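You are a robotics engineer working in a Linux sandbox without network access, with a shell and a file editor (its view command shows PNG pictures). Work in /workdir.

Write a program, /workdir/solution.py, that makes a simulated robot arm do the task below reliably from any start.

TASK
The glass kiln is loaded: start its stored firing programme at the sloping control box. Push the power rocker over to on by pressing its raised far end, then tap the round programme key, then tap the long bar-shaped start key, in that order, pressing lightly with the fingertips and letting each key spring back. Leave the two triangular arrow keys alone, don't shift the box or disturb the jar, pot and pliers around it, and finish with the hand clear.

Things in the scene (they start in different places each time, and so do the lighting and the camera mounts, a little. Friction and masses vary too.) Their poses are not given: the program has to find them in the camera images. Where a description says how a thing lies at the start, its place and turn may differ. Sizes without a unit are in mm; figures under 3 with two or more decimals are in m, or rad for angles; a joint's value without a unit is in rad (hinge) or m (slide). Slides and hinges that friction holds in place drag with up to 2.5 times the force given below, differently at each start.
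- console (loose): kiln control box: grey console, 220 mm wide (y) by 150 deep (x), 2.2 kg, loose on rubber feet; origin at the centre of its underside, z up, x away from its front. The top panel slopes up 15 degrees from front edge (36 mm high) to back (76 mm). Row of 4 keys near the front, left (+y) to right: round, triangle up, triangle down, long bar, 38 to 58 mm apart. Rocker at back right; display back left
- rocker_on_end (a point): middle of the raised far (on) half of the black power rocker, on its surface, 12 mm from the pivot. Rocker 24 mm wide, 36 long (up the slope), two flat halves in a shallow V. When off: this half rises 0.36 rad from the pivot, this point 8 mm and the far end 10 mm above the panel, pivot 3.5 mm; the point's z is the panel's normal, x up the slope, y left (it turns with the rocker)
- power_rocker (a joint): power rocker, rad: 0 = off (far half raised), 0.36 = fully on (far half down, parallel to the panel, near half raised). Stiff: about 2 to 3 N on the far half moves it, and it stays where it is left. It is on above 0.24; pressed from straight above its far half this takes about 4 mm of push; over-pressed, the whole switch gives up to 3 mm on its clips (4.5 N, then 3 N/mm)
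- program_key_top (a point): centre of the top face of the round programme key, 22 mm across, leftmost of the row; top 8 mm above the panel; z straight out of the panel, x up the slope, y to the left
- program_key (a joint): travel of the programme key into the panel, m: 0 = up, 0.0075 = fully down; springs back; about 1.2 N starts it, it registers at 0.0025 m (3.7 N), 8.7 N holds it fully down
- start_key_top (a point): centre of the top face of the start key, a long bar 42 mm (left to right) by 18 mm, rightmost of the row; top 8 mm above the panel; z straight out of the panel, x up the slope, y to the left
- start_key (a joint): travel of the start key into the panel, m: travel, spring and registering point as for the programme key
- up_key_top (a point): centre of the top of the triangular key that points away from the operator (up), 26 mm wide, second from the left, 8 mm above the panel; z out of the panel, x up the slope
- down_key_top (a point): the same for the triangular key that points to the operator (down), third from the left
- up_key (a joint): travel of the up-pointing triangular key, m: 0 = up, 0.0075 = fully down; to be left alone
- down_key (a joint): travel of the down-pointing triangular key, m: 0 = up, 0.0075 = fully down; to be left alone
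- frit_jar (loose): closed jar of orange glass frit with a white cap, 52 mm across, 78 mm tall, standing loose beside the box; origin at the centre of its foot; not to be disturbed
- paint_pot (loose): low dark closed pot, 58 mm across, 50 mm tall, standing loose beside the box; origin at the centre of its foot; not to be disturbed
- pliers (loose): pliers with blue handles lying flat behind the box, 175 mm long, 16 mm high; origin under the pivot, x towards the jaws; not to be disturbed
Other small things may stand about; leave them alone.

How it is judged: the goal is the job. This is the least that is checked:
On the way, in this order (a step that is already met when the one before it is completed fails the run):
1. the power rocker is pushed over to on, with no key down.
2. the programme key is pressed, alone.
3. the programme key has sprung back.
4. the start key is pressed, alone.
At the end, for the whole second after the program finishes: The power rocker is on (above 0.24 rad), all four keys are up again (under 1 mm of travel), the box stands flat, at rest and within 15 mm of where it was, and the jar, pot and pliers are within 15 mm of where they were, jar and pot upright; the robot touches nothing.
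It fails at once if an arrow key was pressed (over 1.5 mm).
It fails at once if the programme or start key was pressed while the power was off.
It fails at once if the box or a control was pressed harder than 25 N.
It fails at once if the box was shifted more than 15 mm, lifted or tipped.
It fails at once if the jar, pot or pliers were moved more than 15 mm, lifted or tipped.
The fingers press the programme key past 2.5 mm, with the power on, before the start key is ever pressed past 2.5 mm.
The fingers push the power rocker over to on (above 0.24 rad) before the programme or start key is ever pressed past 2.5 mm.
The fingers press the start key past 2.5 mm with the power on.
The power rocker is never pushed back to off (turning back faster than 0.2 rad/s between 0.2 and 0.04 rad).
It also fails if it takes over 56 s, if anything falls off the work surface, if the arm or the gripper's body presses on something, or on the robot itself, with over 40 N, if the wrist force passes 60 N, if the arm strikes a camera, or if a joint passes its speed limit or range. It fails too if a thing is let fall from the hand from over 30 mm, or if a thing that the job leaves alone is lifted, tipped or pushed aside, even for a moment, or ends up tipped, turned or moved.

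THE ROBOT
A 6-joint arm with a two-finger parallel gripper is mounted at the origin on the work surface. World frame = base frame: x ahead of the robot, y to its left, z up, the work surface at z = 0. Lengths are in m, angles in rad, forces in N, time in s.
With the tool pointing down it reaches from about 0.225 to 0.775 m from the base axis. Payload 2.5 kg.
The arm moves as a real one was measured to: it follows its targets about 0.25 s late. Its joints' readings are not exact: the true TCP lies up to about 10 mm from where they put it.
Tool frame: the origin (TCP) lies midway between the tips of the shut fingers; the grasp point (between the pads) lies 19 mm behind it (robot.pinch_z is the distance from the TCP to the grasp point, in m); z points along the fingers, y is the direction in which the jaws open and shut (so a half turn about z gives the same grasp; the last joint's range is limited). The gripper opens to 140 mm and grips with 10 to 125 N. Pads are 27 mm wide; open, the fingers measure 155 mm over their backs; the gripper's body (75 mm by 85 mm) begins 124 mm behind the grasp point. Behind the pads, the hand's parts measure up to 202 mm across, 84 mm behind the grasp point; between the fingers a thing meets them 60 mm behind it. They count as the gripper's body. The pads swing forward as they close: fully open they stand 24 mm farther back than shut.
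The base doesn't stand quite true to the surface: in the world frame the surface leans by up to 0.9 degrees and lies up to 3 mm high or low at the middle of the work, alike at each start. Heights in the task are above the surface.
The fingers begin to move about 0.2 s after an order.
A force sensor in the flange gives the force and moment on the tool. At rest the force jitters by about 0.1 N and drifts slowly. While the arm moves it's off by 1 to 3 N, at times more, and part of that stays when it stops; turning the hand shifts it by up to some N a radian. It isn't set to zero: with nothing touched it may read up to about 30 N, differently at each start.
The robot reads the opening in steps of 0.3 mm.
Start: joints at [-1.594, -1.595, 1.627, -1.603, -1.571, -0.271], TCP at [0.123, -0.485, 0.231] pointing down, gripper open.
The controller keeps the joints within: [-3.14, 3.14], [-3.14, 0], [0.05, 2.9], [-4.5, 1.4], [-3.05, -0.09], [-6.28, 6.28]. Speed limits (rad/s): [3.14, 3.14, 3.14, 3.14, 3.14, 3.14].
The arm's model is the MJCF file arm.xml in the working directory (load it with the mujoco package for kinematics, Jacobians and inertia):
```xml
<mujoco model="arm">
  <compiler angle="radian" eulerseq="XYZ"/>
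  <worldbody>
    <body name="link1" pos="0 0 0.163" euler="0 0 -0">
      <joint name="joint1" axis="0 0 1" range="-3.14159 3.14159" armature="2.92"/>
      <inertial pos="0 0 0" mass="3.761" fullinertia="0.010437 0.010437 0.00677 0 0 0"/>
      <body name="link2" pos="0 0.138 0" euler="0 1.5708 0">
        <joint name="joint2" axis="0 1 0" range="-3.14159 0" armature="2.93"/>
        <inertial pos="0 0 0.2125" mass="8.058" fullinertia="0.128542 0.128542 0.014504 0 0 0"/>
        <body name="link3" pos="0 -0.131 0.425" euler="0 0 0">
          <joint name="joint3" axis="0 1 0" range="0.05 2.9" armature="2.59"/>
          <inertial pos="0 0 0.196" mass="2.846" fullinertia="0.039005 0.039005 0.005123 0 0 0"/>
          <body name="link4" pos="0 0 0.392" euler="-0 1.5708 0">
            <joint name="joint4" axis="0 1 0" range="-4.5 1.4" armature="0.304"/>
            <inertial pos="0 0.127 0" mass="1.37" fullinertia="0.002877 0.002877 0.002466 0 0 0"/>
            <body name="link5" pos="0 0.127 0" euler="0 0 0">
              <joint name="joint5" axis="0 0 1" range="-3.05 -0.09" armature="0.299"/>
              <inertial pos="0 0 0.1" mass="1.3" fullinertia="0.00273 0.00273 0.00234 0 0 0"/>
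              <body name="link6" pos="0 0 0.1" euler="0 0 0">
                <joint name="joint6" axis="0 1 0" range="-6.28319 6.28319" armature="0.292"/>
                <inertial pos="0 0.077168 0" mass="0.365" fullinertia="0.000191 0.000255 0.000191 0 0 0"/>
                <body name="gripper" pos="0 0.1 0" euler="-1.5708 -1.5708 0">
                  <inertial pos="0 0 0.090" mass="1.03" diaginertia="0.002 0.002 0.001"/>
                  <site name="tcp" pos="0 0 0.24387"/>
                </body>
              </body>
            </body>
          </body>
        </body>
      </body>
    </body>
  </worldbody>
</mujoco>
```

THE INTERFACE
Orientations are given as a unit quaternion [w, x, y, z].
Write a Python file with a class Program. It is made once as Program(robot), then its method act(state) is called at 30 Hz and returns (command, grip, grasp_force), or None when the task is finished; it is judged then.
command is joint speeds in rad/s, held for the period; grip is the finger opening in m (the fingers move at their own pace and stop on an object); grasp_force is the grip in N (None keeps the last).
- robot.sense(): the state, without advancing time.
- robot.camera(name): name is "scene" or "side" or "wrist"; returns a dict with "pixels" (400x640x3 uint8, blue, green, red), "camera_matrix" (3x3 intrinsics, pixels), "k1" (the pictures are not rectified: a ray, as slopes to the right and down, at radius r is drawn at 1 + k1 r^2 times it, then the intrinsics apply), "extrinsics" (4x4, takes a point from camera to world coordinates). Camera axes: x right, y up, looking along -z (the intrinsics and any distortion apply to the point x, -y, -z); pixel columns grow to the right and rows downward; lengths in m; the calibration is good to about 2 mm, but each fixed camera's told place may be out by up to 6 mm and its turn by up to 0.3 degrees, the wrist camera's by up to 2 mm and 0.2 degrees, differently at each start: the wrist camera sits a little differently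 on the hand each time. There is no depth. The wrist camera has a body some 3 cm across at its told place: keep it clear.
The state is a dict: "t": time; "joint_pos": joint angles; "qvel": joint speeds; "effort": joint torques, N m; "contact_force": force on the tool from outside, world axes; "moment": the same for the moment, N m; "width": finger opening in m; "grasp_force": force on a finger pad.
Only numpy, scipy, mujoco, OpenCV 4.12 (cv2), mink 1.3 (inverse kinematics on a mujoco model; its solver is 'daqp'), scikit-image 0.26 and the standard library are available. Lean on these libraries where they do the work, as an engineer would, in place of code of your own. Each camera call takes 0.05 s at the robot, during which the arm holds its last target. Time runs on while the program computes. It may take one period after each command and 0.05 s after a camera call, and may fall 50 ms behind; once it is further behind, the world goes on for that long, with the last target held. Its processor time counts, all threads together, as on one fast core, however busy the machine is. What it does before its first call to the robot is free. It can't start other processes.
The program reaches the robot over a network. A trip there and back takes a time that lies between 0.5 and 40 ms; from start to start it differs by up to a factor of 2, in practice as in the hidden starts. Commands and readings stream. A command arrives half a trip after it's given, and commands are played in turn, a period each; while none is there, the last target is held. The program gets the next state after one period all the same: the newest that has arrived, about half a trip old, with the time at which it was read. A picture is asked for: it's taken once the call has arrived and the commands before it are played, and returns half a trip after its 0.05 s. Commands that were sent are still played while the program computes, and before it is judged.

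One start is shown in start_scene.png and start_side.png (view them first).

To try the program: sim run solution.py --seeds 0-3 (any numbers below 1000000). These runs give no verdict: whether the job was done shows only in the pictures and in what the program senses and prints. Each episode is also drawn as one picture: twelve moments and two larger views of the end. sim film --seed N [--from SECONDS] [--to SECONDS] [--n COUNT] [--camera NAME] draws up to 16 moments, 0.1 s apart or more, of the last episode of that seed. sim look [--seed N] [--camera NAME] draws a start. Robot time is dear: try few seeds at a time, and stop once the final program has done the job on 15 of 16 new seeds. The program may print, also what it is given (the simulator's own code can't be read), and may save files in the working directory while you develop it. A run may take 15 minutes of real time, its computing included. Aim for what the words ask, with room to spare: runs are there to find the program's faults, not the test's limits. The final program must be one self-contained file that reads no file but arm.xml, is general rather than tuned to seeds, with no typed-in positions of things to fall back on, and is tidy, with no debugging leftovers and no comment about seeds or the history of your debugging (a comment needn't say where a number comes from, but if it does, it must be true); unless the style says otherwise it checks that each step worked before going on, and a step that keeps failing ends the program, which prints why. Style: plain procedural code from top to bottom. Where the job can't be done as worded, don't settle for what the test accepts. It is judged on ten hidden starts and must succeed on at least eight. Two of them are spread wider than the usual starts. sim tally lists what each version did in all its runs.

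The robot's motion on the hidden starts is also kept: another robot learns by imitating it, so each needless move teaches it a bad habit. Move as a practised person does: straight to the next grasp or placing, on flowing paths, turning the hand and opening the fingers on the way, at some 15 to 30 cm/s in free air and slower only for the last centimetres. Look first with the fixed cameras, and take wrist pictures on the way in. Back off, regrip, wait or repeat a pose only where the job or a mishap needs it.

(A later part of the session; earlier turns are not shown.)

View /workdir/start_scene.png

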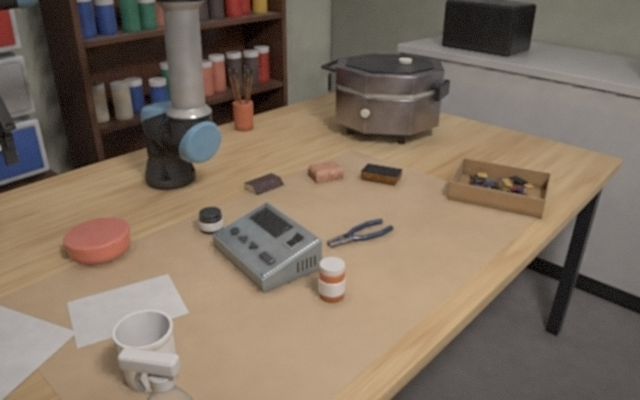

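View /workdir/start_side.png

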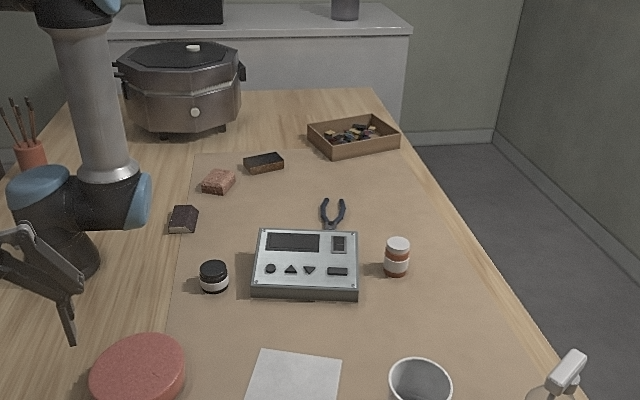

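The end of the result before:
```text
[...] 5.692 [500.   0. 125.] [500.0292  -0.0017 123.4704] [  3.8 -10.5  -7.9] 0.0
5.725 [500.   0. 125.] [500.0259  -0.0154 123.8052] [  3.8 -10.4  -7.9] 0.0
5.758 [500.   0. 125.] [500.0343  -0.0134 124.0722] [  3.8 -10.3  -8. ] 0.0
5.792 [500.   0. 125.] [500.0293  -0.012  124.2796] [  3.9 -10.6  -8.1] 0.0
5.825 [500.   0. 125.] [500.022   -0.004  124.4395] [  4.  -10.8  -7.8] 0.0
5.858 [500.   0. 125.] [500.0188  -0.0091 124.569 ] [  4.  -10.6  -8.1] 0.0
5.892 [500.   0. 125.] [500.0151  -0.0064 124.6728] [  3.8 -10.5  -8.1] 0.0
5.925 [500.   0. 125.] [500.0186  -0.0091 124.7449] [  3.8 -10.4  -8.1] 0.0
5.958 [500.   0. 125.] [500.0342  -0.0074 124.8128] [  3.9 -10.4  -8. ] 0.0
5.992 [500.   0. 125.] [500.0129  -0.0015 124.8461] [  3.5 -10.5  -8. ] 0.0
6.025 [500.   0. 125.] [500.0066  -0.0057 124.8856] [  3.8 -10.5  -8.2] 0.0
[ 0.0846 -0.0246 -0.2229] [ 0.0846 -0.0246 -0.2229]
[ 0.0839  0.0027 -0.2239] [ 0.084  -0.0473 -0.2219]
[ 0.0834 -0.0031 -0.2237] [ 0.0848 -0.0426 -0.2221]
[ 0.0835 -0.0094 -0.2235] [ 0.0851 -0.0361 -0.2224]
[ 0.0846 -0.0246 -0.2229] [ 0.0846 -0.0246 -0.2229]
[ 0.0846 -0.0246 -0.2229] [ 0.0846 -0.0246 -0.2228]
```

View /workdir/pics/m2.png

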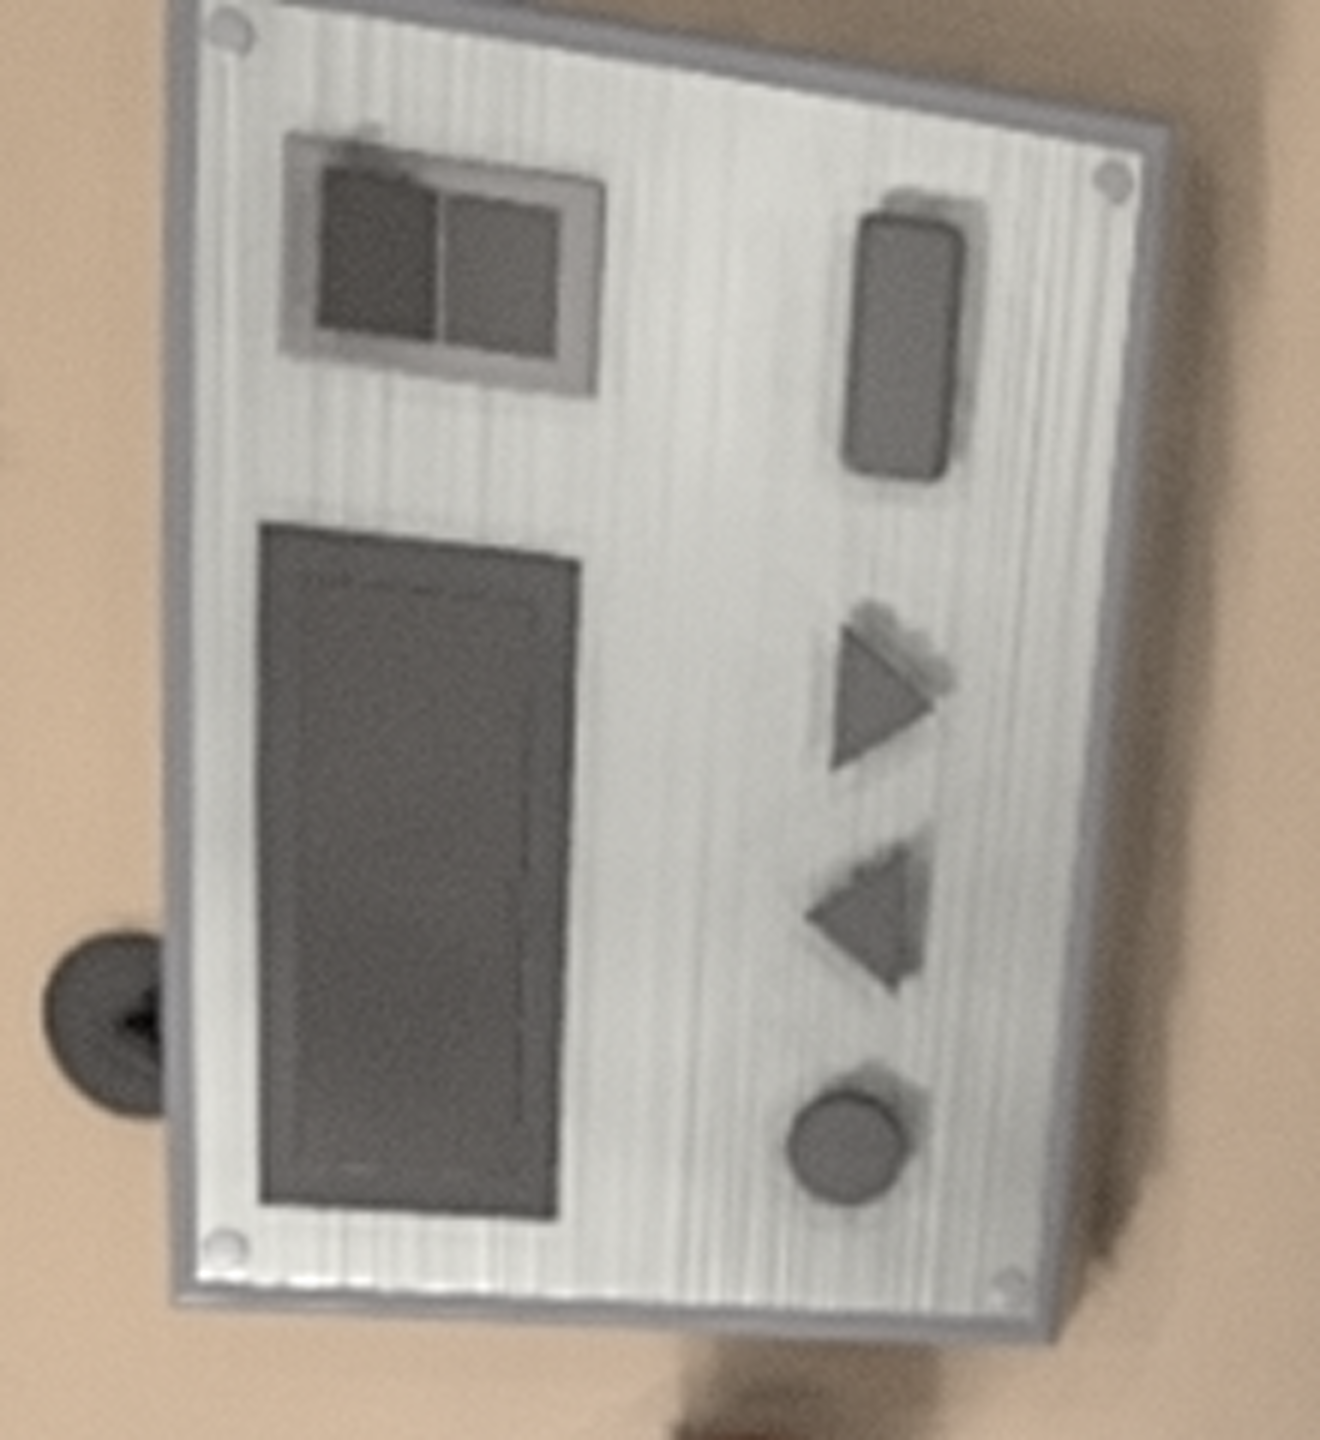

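```bash
cd /workdir; cat > an2.py <<'E'
import pickle,glob,numpy as np,cv2
from scipy.optimize import least_squares
from scipy.spatial.transform import Rotation as Rot
np.set_printoptions(precision=1,suppress=True,linewidth=160)
log,P=pickle.load(open(sorted(glob.glob('data/e*'))[0],'rb'))
def proj(c,X):
    E=c['extrinsics'];p=(X-E[:3,3])@E[:3,:3];u=np.stack([p[...,0],-p[...,1]],-1)/-p[...,2:]
    u=u*(1+c['k1']*(u**2).sum(-1,keepdims=True));K=c['camera_matrix'];return u*K[0,0]+K[:2,2]
A={'fr':(1175,125),'fl':(1055,1345),'bl':(168,1305),'d_br':(259,521),'d_fr':(582,560),'d_fl':(557,1221),'d_bl':(259,1203),'round':(846,1147),'bar':(904,347),'piv':(440,268),'bz_fr':(607,181),'bz_fl':(596,398),'bz_bl':(279,352),'rk_br':(322,166),'rk_bl':(317,327),'rk_fr':(561,210),'rk_fl':(555,359),'dn_tip':(938,706),'up_tip':(803,915)}
B={'fr':(1420,203),'bl':(667,541),'d_br':(959,181),'d_fr':(1081,273),'d_bl':(742,511),'round':(1015,596),'bar':(1272,247),'piv':(1115,104),'bz_fr':(1200,104),'bz_fl':(1131,199),'bz_bl':(1020,104),'rk_br':(1105,24),'rk_bl':(1052,99),'rk_fr':(1180,105),'rk_fl':(1132,174),'dn_tip':(1185,408),'up_tip':(1063,483)}
A={k:(np.array(v)+.5)/6-.5+[80,0] for k,v in A.items()};B={k:(np.array(v)+.5)/2.5-.5 for k,v in B.items()}
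def tri(k): return least_squares(lambda X:np.r_[proj(P[4],X)-A[k],proj(P[7],X)-B[k]],[.5,0,.05])
for k in B: r=tri(k);print(k,r.x*1000,r.fun)
L=.075/np.cos(np.radians(15))
C={'fr':(-L,-.11,0),'fl':(-L,.11,0),'bl':(L,.11,0)}
def W(p,X): return Rot.from_euler('ZY',[p[3],-np.radians(15)]).apply(X)+p[:3]
H={'d_':.001,'ro':.008,'ba':.008,'pi':.0035,'bz':.002,'dn':.008,'up':.008}
def h(k): return {'rk_b':.010,'rk_f':.0035}.get(k[:4],H.get(k[:2]))
r=least_squares(lambda p:np.concatenate([proj(P[4],W(p,C[k]))-A[k] for k in C]),[.5,0,.056,1.5]);print(r.x*1000,r.fun);pa=r.x
for k in A:
  if k not in C: print(k,least_squares(lambda x:proj(P[4],W(pa,[*x,h(k)]))-A[k],[0,0]).x*1000)
ims=[]
g=np.stack(np.meshgrid(np.arange(90,-90,-.25),np.arange(125,-125,-.25),indexing='ij'),-1)/1000
for i in (3,4,5,6,7,1):
    X=np.dstack([g,np.zeros(g.shape[:2])]);uv=proj(P[i],W(pa,X.reshape(-1,3))).reshape(*g.shape).astype('f4')
    ims.append(cv2.resize(cv2.remap(P[i]['pixels'],uv,None,cv2.INTER_CUBIC),None,fx=.6,fy=.6))
cv2.imwrite('pics/m.png',np.vstack([np.hstack(ims[:3]),np.hstack(ims[3:])]))
E
python an2.py
```

View /workdir/pics/m.png

```text
fr [ 634.9 -155.5   40.8] [-0.4 -2.1 -0.6  1.7]
bl [489.7  67.3  75.9] [ 0.1 -0.9 -0.3  0.6]
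d_br [609.    0.9  76.2] [-0.3 -1.7 -0.4  1.2]
d_fr [591.  -43.1  63.1] [-0.2 -1.9 -0.5  1.4]
d_bl [502.4  46.   72.9] [ 0.  -0.9 -0.3  0.6]
round [482.8 -50.6  52.4] [ 0.  -1.3 -0.4  0.9]
bar [ 610.3 -103.4   54.4] [-0.3 -2.  -0.5  1.5]
piv [638.2 -39.1  71.4] [-0.4 -1.8 -0.4  1.3]
bz_fr [645.2 -66.5  62.7] [-0.3 -1.4 -0.3  1. ]
bz_fl [615.  -53.4  61.3] [-0.3 -1.9 -0.5  1.4]
bz_bl [632.3 -11.6  76.1] [-0.4 -1.7 -0.4  1.2]
rk_br [655.8 -29.3  78.9] [-0.6 -2.4 -0.5  1.7]
rk_bl [634.4 -19.7  77.7] [-0.6 -2.6 -0.6  1.9]
rk_fr [642.5 -59.2  66.8] [-0.4 -2.  -0.4  1.5]
rk_fl [621.5 -50.4  65.9] [-0.3 -1.8 -0.4  1.3]
dn_tip [554.8 -90.9  51.5] [-0.3 -3.4 -1.   2.5]
up_tip [524.7 -56.8  53.2] [-0.1 -1.4 -0.4  1. ]
[ 561.5  -43.6   55.4 1177. ] [ 0.  -0.1 -0.2  0.1  0.1  0. ]
d_br [ 63.3 -25.2]
d_fr [ 13.4 -25.3]
d_fl [13.2 90.2]
d_bl [62.6 90. ]
round [-36.2  71.1]
bar [-36.  -66.3]
piv [ 36.7 -67.9]
bz_fr [ 12.4 -85.2]
bz_fl [ 12.3 -51.5]
bz_bl [ 60.6 -51.7]
rk_br [ 53.2 -79.7]
rk_bl [ 53.3 -55.8]
rk_fr [ 18.9 -79.5]
rk_fl [ 18.7 -56.5]
dn_tip [-46.3  -8.6]
up_tip [-26.2  29.9]
```

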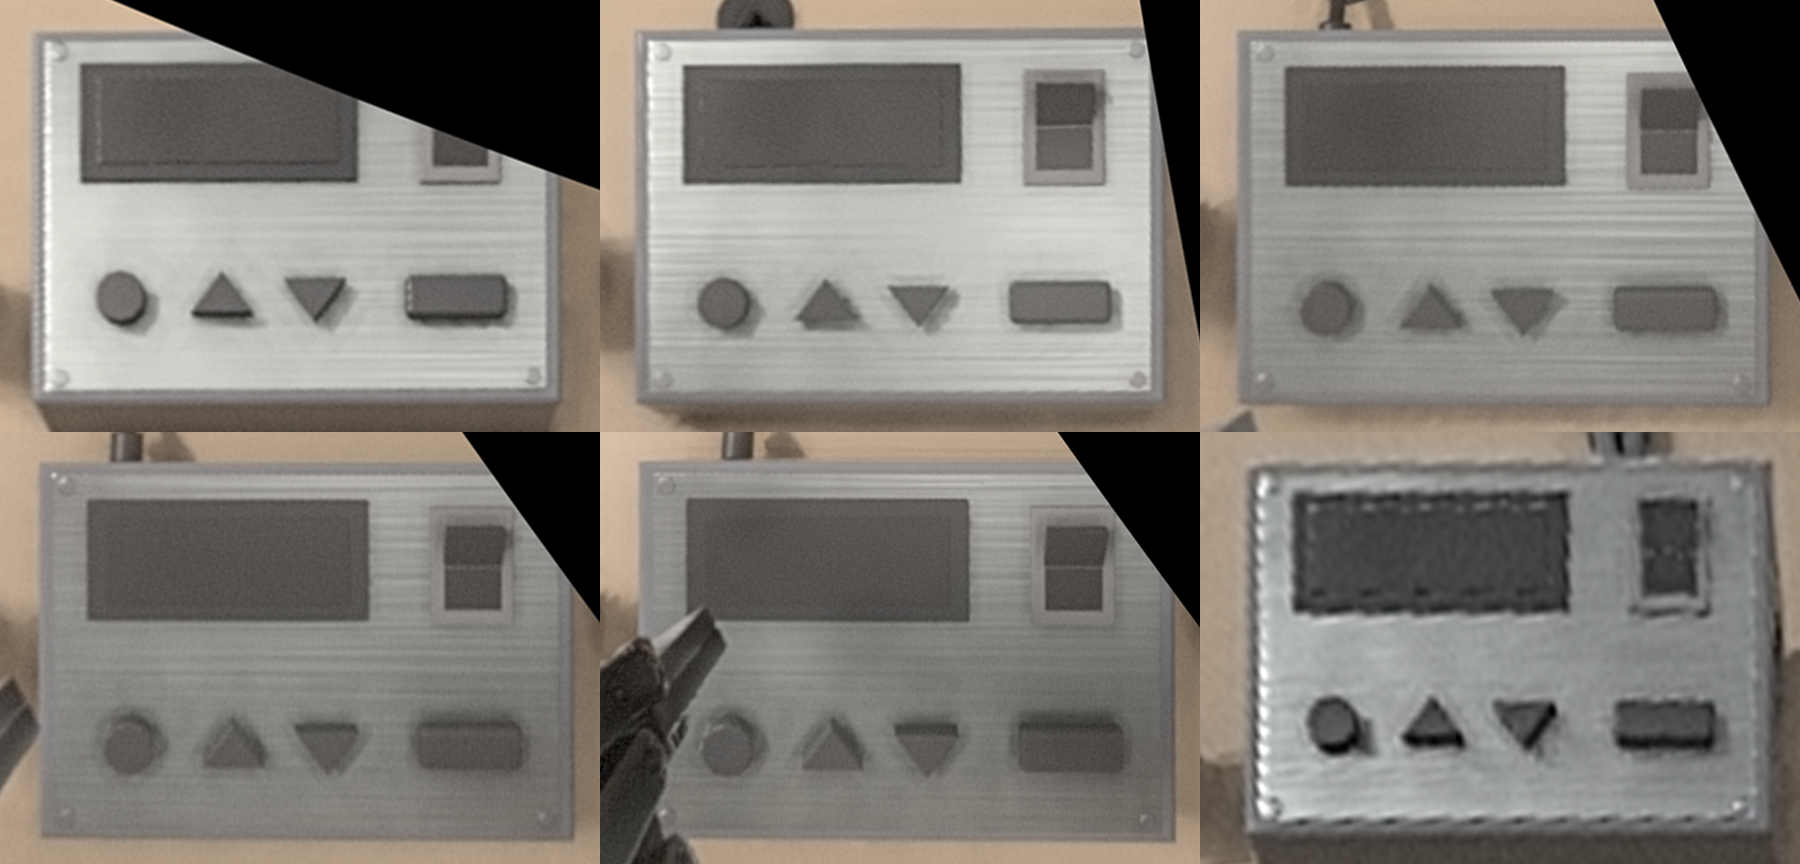

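```bash
cd /workdir; cat > vis.py <<'E'
import cv2
import mink
import mujoco
import numpy as np
from scipy.ndimage import map_coordinates, maximum_filter
from scipy.optimize import least_squares
from scipy.spatial.transform import Rotation

cv2.setNumThreads(1)
MM = 0.001

# ---- The shape of the control box. Panel frame: origin in the middle of the sloping
# ---- top, x up the slope, y to the left, z out of the panel.

SLOPE = np.radians(15)
PANEL_HEIGHT = 56 * MM
HALF_DEPTH, HALF_WIDTH = 75 * MM / np.cos(SLOPE), 110 * MM
KEY_HEIGHT = 8 * MM
PROGRAMME_KEY = np.array([-36 * MM, 72 * MM, KEY_HEIGHT])
START_KEY = np.array([-36 * MM, -66 * MM, KEY_HEIGHT])
ROCKER_PIVOT = np.array([36 * MM, -68 * MM, 3.5 * MM])
ROCKER_END_HEIGHT = 10 * MM


def rectangle(centre, depth, width):
    """Corners of a rectangle on the panel, anticlockwise."""
    return np.asarray(centre)[:2] + np.array([[1, 1], [-1, 1], [-1, -1], [1, -1]]) * [depth / 2, width / 2]


def polygon(centre, radius, corners, turn=0.0):
    """Corners of a regular polygon on the panel, anticlockwise."""
    angles = turn + np.linspace(0, 2 * np.pi, corners, endpoint=False)
    return np.asarray(centre)[:2] + radius * np.column_stack([np.cos(angles), np.sin(angles)])


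OUTLINE = rectangle([0, 0], 2 * HALF_DEPTH, 2 * HALF_WIDTH)
DARK_PARTS = [  # outline, height above the panel
    (rectangle([38 * MM, 32.5 * MM], 50 * MM, 116 * MM), 1.5 * MM),
    (rectangle(ROCKER_PIVOT, 35 * MM, 24 * MM), ROCKER_PIVOT[2]),
    (polygon(PROGRAMME_KEY, 11 * MM, 12), KEY_HEIGHT),
    (polygon([-39.5 * MM, 30 * MM], 14 * MM, 3), KEY_HEIGHT),
    (polygon([-32.5 * MM, -8 * MM], 14 * MM, 3, np.pi), KEY_HEIGHT),
    (rectangle(START_KEY, 18 * MM, 42 * MM), KEY_HEIGHT),
]

# The shut fingers as the wrist camera sees them, with a margin: slopes right and down.
FINGER_OUTLINE = np.array([[0.045, 0.035], [0.165, 0.035], [0.20, 0.15], [0.33, 0.18], [0.85, 0.60],
                           [-0.36, 0.60], [-0.02, 0.17], [0.035, 0.14]])


def shade_samples(spacing):
    """A grid of panel points, and which of them lie on dark parts."""
    x, y = np.meshgrid(np.arange(-68 * MM, 70 * MM, spacing), np.arange(-100 * MM, 101 * MM, spacing))
    points = np.column_stack([x.ravel(), y.ravel(), np.zeros(x.size)])
    for outline, height in DARK_PARTS:
        points[points_in_poly(points[:, :2], outline), 2] = height
    return points, points[:, 2] > 0


def edge_samples(outline, spacing):
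    """Points along an outline and the outward directions at them."""
    points, normals = [], []
    for a, b in zip(outline, np.roll(outline, -1, axis=0)):
        length = np.linalg.norm(b - a)
        count = max(1, int(length / spacing))
        for share in (np.arange(count) + 1) / (count + 1):
            points.append([*(a + share * (b - a)), 0])
            normals.append([(b - a)[1] / length, (a - b)[0] / length, 0])
    return np.array(points), np.array(normals)


# ---- Seeing. A box pose is [x, y, z, yaw, pitch, roll] of the panel frame.

def panel_axes(pose):
    return Rotation.from_euler("ZYX", pose[..., 3:]).as_matrix()


def to_world(pose, points):
    """Panel points in the world, for one pose or a stack of poses."""
    turned = points @ np.swapaxes(panel_axes(pose), -1, -2)
    return turned + (pose[:3] if pose.ndim == 1 else pose[:, None, :3])


def slopes_to_pixels(view, right, down):
    stretch = 1 + view["k1"] * np.minimum(right * right + down * down, 2)
    k = view["camera_matrix"].tolist()
    return np.stack([k[0][0] * right * stretch + k[0][2], k[1][1] * down * stretch + k[1][2]], axis=-1)


def project(view, points):
    camera = view["extrinsics"].astype(points.dtype)
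    local = (points - camera[:3, 3]) @ camera[:3, :3]
    return slopes_to_pixels(view, -local[..., 0] / local[..., 2], local[..., 1] / local[..., 2])


def sample(image, pixels):
    """Image values at a 2-D array of pixels; 0 outside the picture."""
    return cv2.remap(image, pixels.astype(np.float32), None, cv2.INTER_LINEAR)


def layers(view, blur):
    """Log brightness, greyness (0 = the brown table, 1 = grey) and a mask of usable pixels."""
    blue, green, red = cv2.split(cv2.GaussianBlur(view["pixels"].astype(np.float32), (0, 0), blur))
    warmth = (red - blue) / (red + blue + 10)
    greyness = np.clip(1 - warmth / np.percentile(warmth[::8, ::8], 70), 0, 1).astype(np.float32)
    return cv2.merge([np.log(green + 10), greyness, np.ones_like(green)])


def likeness(view, image, poses, spacing):
    """For each pose: how well the panel's dark and light pattern correlates with the picture, and its greyness."""
    points, dark = shade_samples(spacing)
    seen = sample(image, project(view, to_world(poses, points).astype(np.float32)))
    bright, grey, usable = cv2.split(seen)
    weight = (usable > 0.99).astype(np.float32)
    weight /= weight.sum(axis=1, keepdims=True) + 1
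    pattern = (weight @ dark.astype(np.float32))[:, None] - dark.astype(np.float32)
    bright -= (weight * bright).sum(axis=1, keepdims=True)
    spread = (weight * pattern ** 2).sum(axis=1) * ((weight * bright ** 2).sum(axis=1) + 0.05 ** 2)
    return (weight * pattern * bright).sum(axis=1) / np.sqrt(spread + 1e-9), (weight * grey).sum(axis=1)


def poses_around(pose, shifts, turns):
    dx, dy, dyaw = (axis.ravel() for axis in np.meshgrid(shifts, shifts, turns))
    poses = np.tile(pose, (dx.size, 1))
    poses[:, [0, 1, 3]] += np.column_stack([dx, dy, dyaw])
    return poses


def find_box(views):
    """Search the arm's reach in the fixed cameras' pictures. Returns the best pose and its pattern correlation."""
    images = [layers(view, 1.2) for view in views]

    def best_of(poses, spacing):
        match, grey = np.mean([likeness(view, image, poses, spacing) for view, image in zip(views, images)], axis=0)
        best = np.argmax(match + grey)
        return poses[best], match[best], match[best] + grey[best]

    x, y = np.meshgrid(np.arange(0.15, 0.85, 0.01), np.arange(-0.5, 0.5, 0.01))
    grid = np.dstack([x, y, np.full_like(x, PANEL_HEIGHT * 0.8)])
    grey = np.min([sample(image, project(view, grid))[..., 1] for view, image in zip(views, images)], axis=0)
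    grey = cv2.GaussianBlur(grey, (0, 0), 4.5)
    grey[(np.hypot(x, y) < 0.2) | (np.hypot(x, y) > 0.85)] = 0
    peaks = np.flatnonzero((grey == maximum_filter(grey, 9)) & (grey > 0.5 * grey.max()))
    found = []
    for peak in peaks[np.argsort(-grey.flat[peaks])][:4]:
        pose = np.array([x.flat[peak], y.flat[peak], PANEL_HEIGHT, 0, -SLOPE, 0])
        pose = best_of(poses_around(pose, np.linspace(-0.036, 0.036, 7), np.radians(np.arange(-180, 180, 10))), 0.0165)[0]
        found.append(best_of(poses_around(pose, np.linspace(-0.012, 0.012, 7), np.radians(np.arange(-9, 10, 3))), 0.009))
    return max(found, key=lambda result: result[2])[:2]


def visible_edges(pose, view):
    """Panel points on the outlines as the camera sees them, their normals, and the layer each shows in."""
    eye = (view["extrinsics"][:3, 3] - pose[:3]) @ panel_axes(pose)
    points, normals = edge_samples(OUTLINE, 8 * MM)
    wall_normals = normals @ Rotation.from_euler("y", -SLOPE).as_matrix() if False else normals.copy()
    wall_normals[:, 2] = -normals[:, 0] * np.tan(SLOPE)
    wall_hidden = ((eye - points) * wall_normals).sum(axis=1) < 0
    edges = [(points[wall_hidden], normals[wall_hidden], np.ones(wall_hidden.sum(), int))]
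    for outline, height in DARK_PARTS:
        points, normals = edge_samples(outline, 5 * MM)
        points[((eye - points) * normals).sum(axis=1) < 0, 2] = height
        edges.append((points, normals, np.zeros(len(points), int)))
    return [np.concatenate(column) for column in zip(*edges)]


def refine_box(view, pose, search):
    """Fit the panel to a wrist picture, starting within `search` of `pose`. Returns None if it does not fit."""
    image = layers(view, 0.8)
    fingers = slopes_to_pixels(view, *FINGER_OUTLINE.T)
    cv2.fillPoly(image, [fingers.round().astype(np.int32)], (0, 0, 0))
    poses = poses_around(pose, np.arange(-search, search + MM, 3 * MM), [0])
    fit = poses[np.argmax(np.sum(likeness(view, image, poses, 0.009), axis=0))]
    level = np.array([*fit[:4], -SLOPE, 0])
    leeway = np.array([0.02, 0.02, 0.02, 0.1, 0.005, 0.005])
    points, normals, layer = visible_edges(fit, view)
    rows = np.arange(len(points))
    for reach in (8, 4, 3):
        pixels = project(view, to_world(fit, points))
        tangents = project(view, to_world(fit, points + MM * np.cross([0, 0, 1], normals))) - pixels
        across = tangents[:, ::-1] * [-1, 1] / np.linalg.norm(tangents, axis=1, keepdims=True)
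        steps = np.arange(-reach - 1, reach + 1.01, 0.25)
        profiles = sample(image, pixels[:, None] + steps[:, None] * across[:, None])
        outward = profiles[rows, :, layer] * np.where(layer == 0, 1, -1)[:, None]
        rise = outward[:, 8:] - outward[:, :-8]
        usable = profiles[..., 2].min(axis=1) > 0.99
        good = usable & (rise.max(axis=1) > np.where(layer == 0, 0.04, 0.15))
        edges = pixels + steps[4:-4][rise.argmax(axis=1), None] * across
        if good.sum() < 40:
            return None

        def misfit(trial):
            off = ((project(view, to_world(trial, points[good])) - edges[good]) * across[good]).sum(axis=1)
            return np.concatenate([off, (trial - level) / leeway])

        result = least_squares(misfit, fit, loss="soft_l1", f_scale=0.4, x_scale=leeway, max_nfev=6)
        fit = result.x
    agree = np.count_nonzero(np.abs(result.fun[:-6]) < 1.0)
    global DBG; DBG=(edges[good],result.fun[:-6],agree,usable.sum(),fingers)
    return fit if agree > max(40, 0.5 * usable.sum()) else None
E
sed -i 's/^from scipy.spatial.transform import Rotation/&\nfrom skimage.measure import points_in_poly/' vis.py
cat > t1.py <<'E'
import pickle,glob,time,numpy as np,cv2,vis
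from vis import *
np.set_printoptions(precision=1,suppress=True,linewidth=160)
g=np.stack(np.meshgrid(np.arange(90,-90,-.7),np.arange(125,-125,-.7),indexing='ij'),-1)/1000
def rect(v,p):
    X=np.dstack([g,np.zeros(g.shape[:2])]);im=sample(v['pixels'],project(v,to_world(p,X.reshape(-1,3))).reshape(g.shape))
    for o,h in DARK_PARTS+[(OUTLINE,0)]: cv2.polylines(im,[np.int32(np.c_[125-o[:,1]*1000,90-o[:,0]*1000]/.7)],True,(0,255,0))
    return im
def show(p): return np.r_[p[:3]*1000,np.degrees(p[3:])]
if __name__=='__main__':
  ims=[]
  for f in sorted(glob.glob('data/g*')):
    d=pickle.load(open(f,'rb'));t=time.process_time();p,s=find_box([d['scene'],d['side']]);print(show(p),round(s,2),round(time.process_time()-t,3))
    ims.append(rect(d['side'],p))
  cv2.imwrite('pics/m.png',np.vstack([np.hstack(ims[i:i+4]) for i in (0,4,8)]))
  log,P=pickle.load(open(sorted(glob.glob('data/e*'))[0],'rb'))
  p,s=find_box(P[:2]);print(show(p));ims=[]
  for v in P[3:]:
    t=time.process_time();r=refine_box(v,p,.024);print(r is not None and show(r),vis.DBG[2:4],time.process_time()-t)
    im=cv2.resize(v['pixels'],None,fx=1.5,fy=1.5)
    for e,x in zip(*vis.DBG[:2]): cv2.circle(im,np.int32(e*1.5+.75),1,(0,255,0) if abs(x)<1 else (0,0,255),-1)
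    cv2.polylines(im,[np.int32(vis.DBG[4]*1.5)],True,(255,0,0));ims.append(im)
  cv2.imwrite('pics/m2.png',np.vstack([np.hstack(ims[i:i+2]) for i in (1,3)]))
E
OMP_NUM_THREADS=1 python t1.py
```

View /workdir/pics/m.png

View /workdir/pics/m2.png

```text
[620.  78.  56. -64. -15.   0.] 0.45 0.09
[630. -96.  56. 117. -15.   0.] 0.79 0.076
[566. -42.  56.  67. -15.   0.] 0.78 0.042
[596. -80.  56. -60. -15.   0.] 0.47 0.076
[498. 166.  56. -24. -15.   0.] 0.45 0.078
[502.   6.  56. -24. -15.   0.] 0.55 0.119
[488.  70.  56. -23. -15.   0.] 0.56 0.087
[514. -12.  56.  17. -15.   0.] 0.78 0.123
[ 512. -156.   56.   50.  -15.    0.] 0.72 0.07
[606.  74.  56.  70. -15.   0.] 0.78 0.047
[598.  86.  56. -80. -15.   0.] 0.53 0.073
[526.  38.  56.   0. -15.   0.] 0.56 0.077
[566. -42.  56.  67. -15.   0.]
[560.2 -42.7  55.4  67.1 -14.4  -0. ] (np.int64(121), np.int64(156)) 0.02554715900000004
[561.6 -43.7  55.8  67.5 -14.8  -0.2] (np.int64(170), np.int64(201)) 0.02818457200000002
[562.7 -44.8  57.2  67.4 -14.9  -0.1] (np.int64(183), np.int64(216)) 0.025319129999999967
[563.4 -45.   57.8  67.4 -15.6  -0.1] (np.int64(166), np.int64(218)) 0.02479506900000006
[563.9 -45.   57.4  67.4 -15.2   0. ] (np.int64(117), np.int64(178)) 0.025038278999999886
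```

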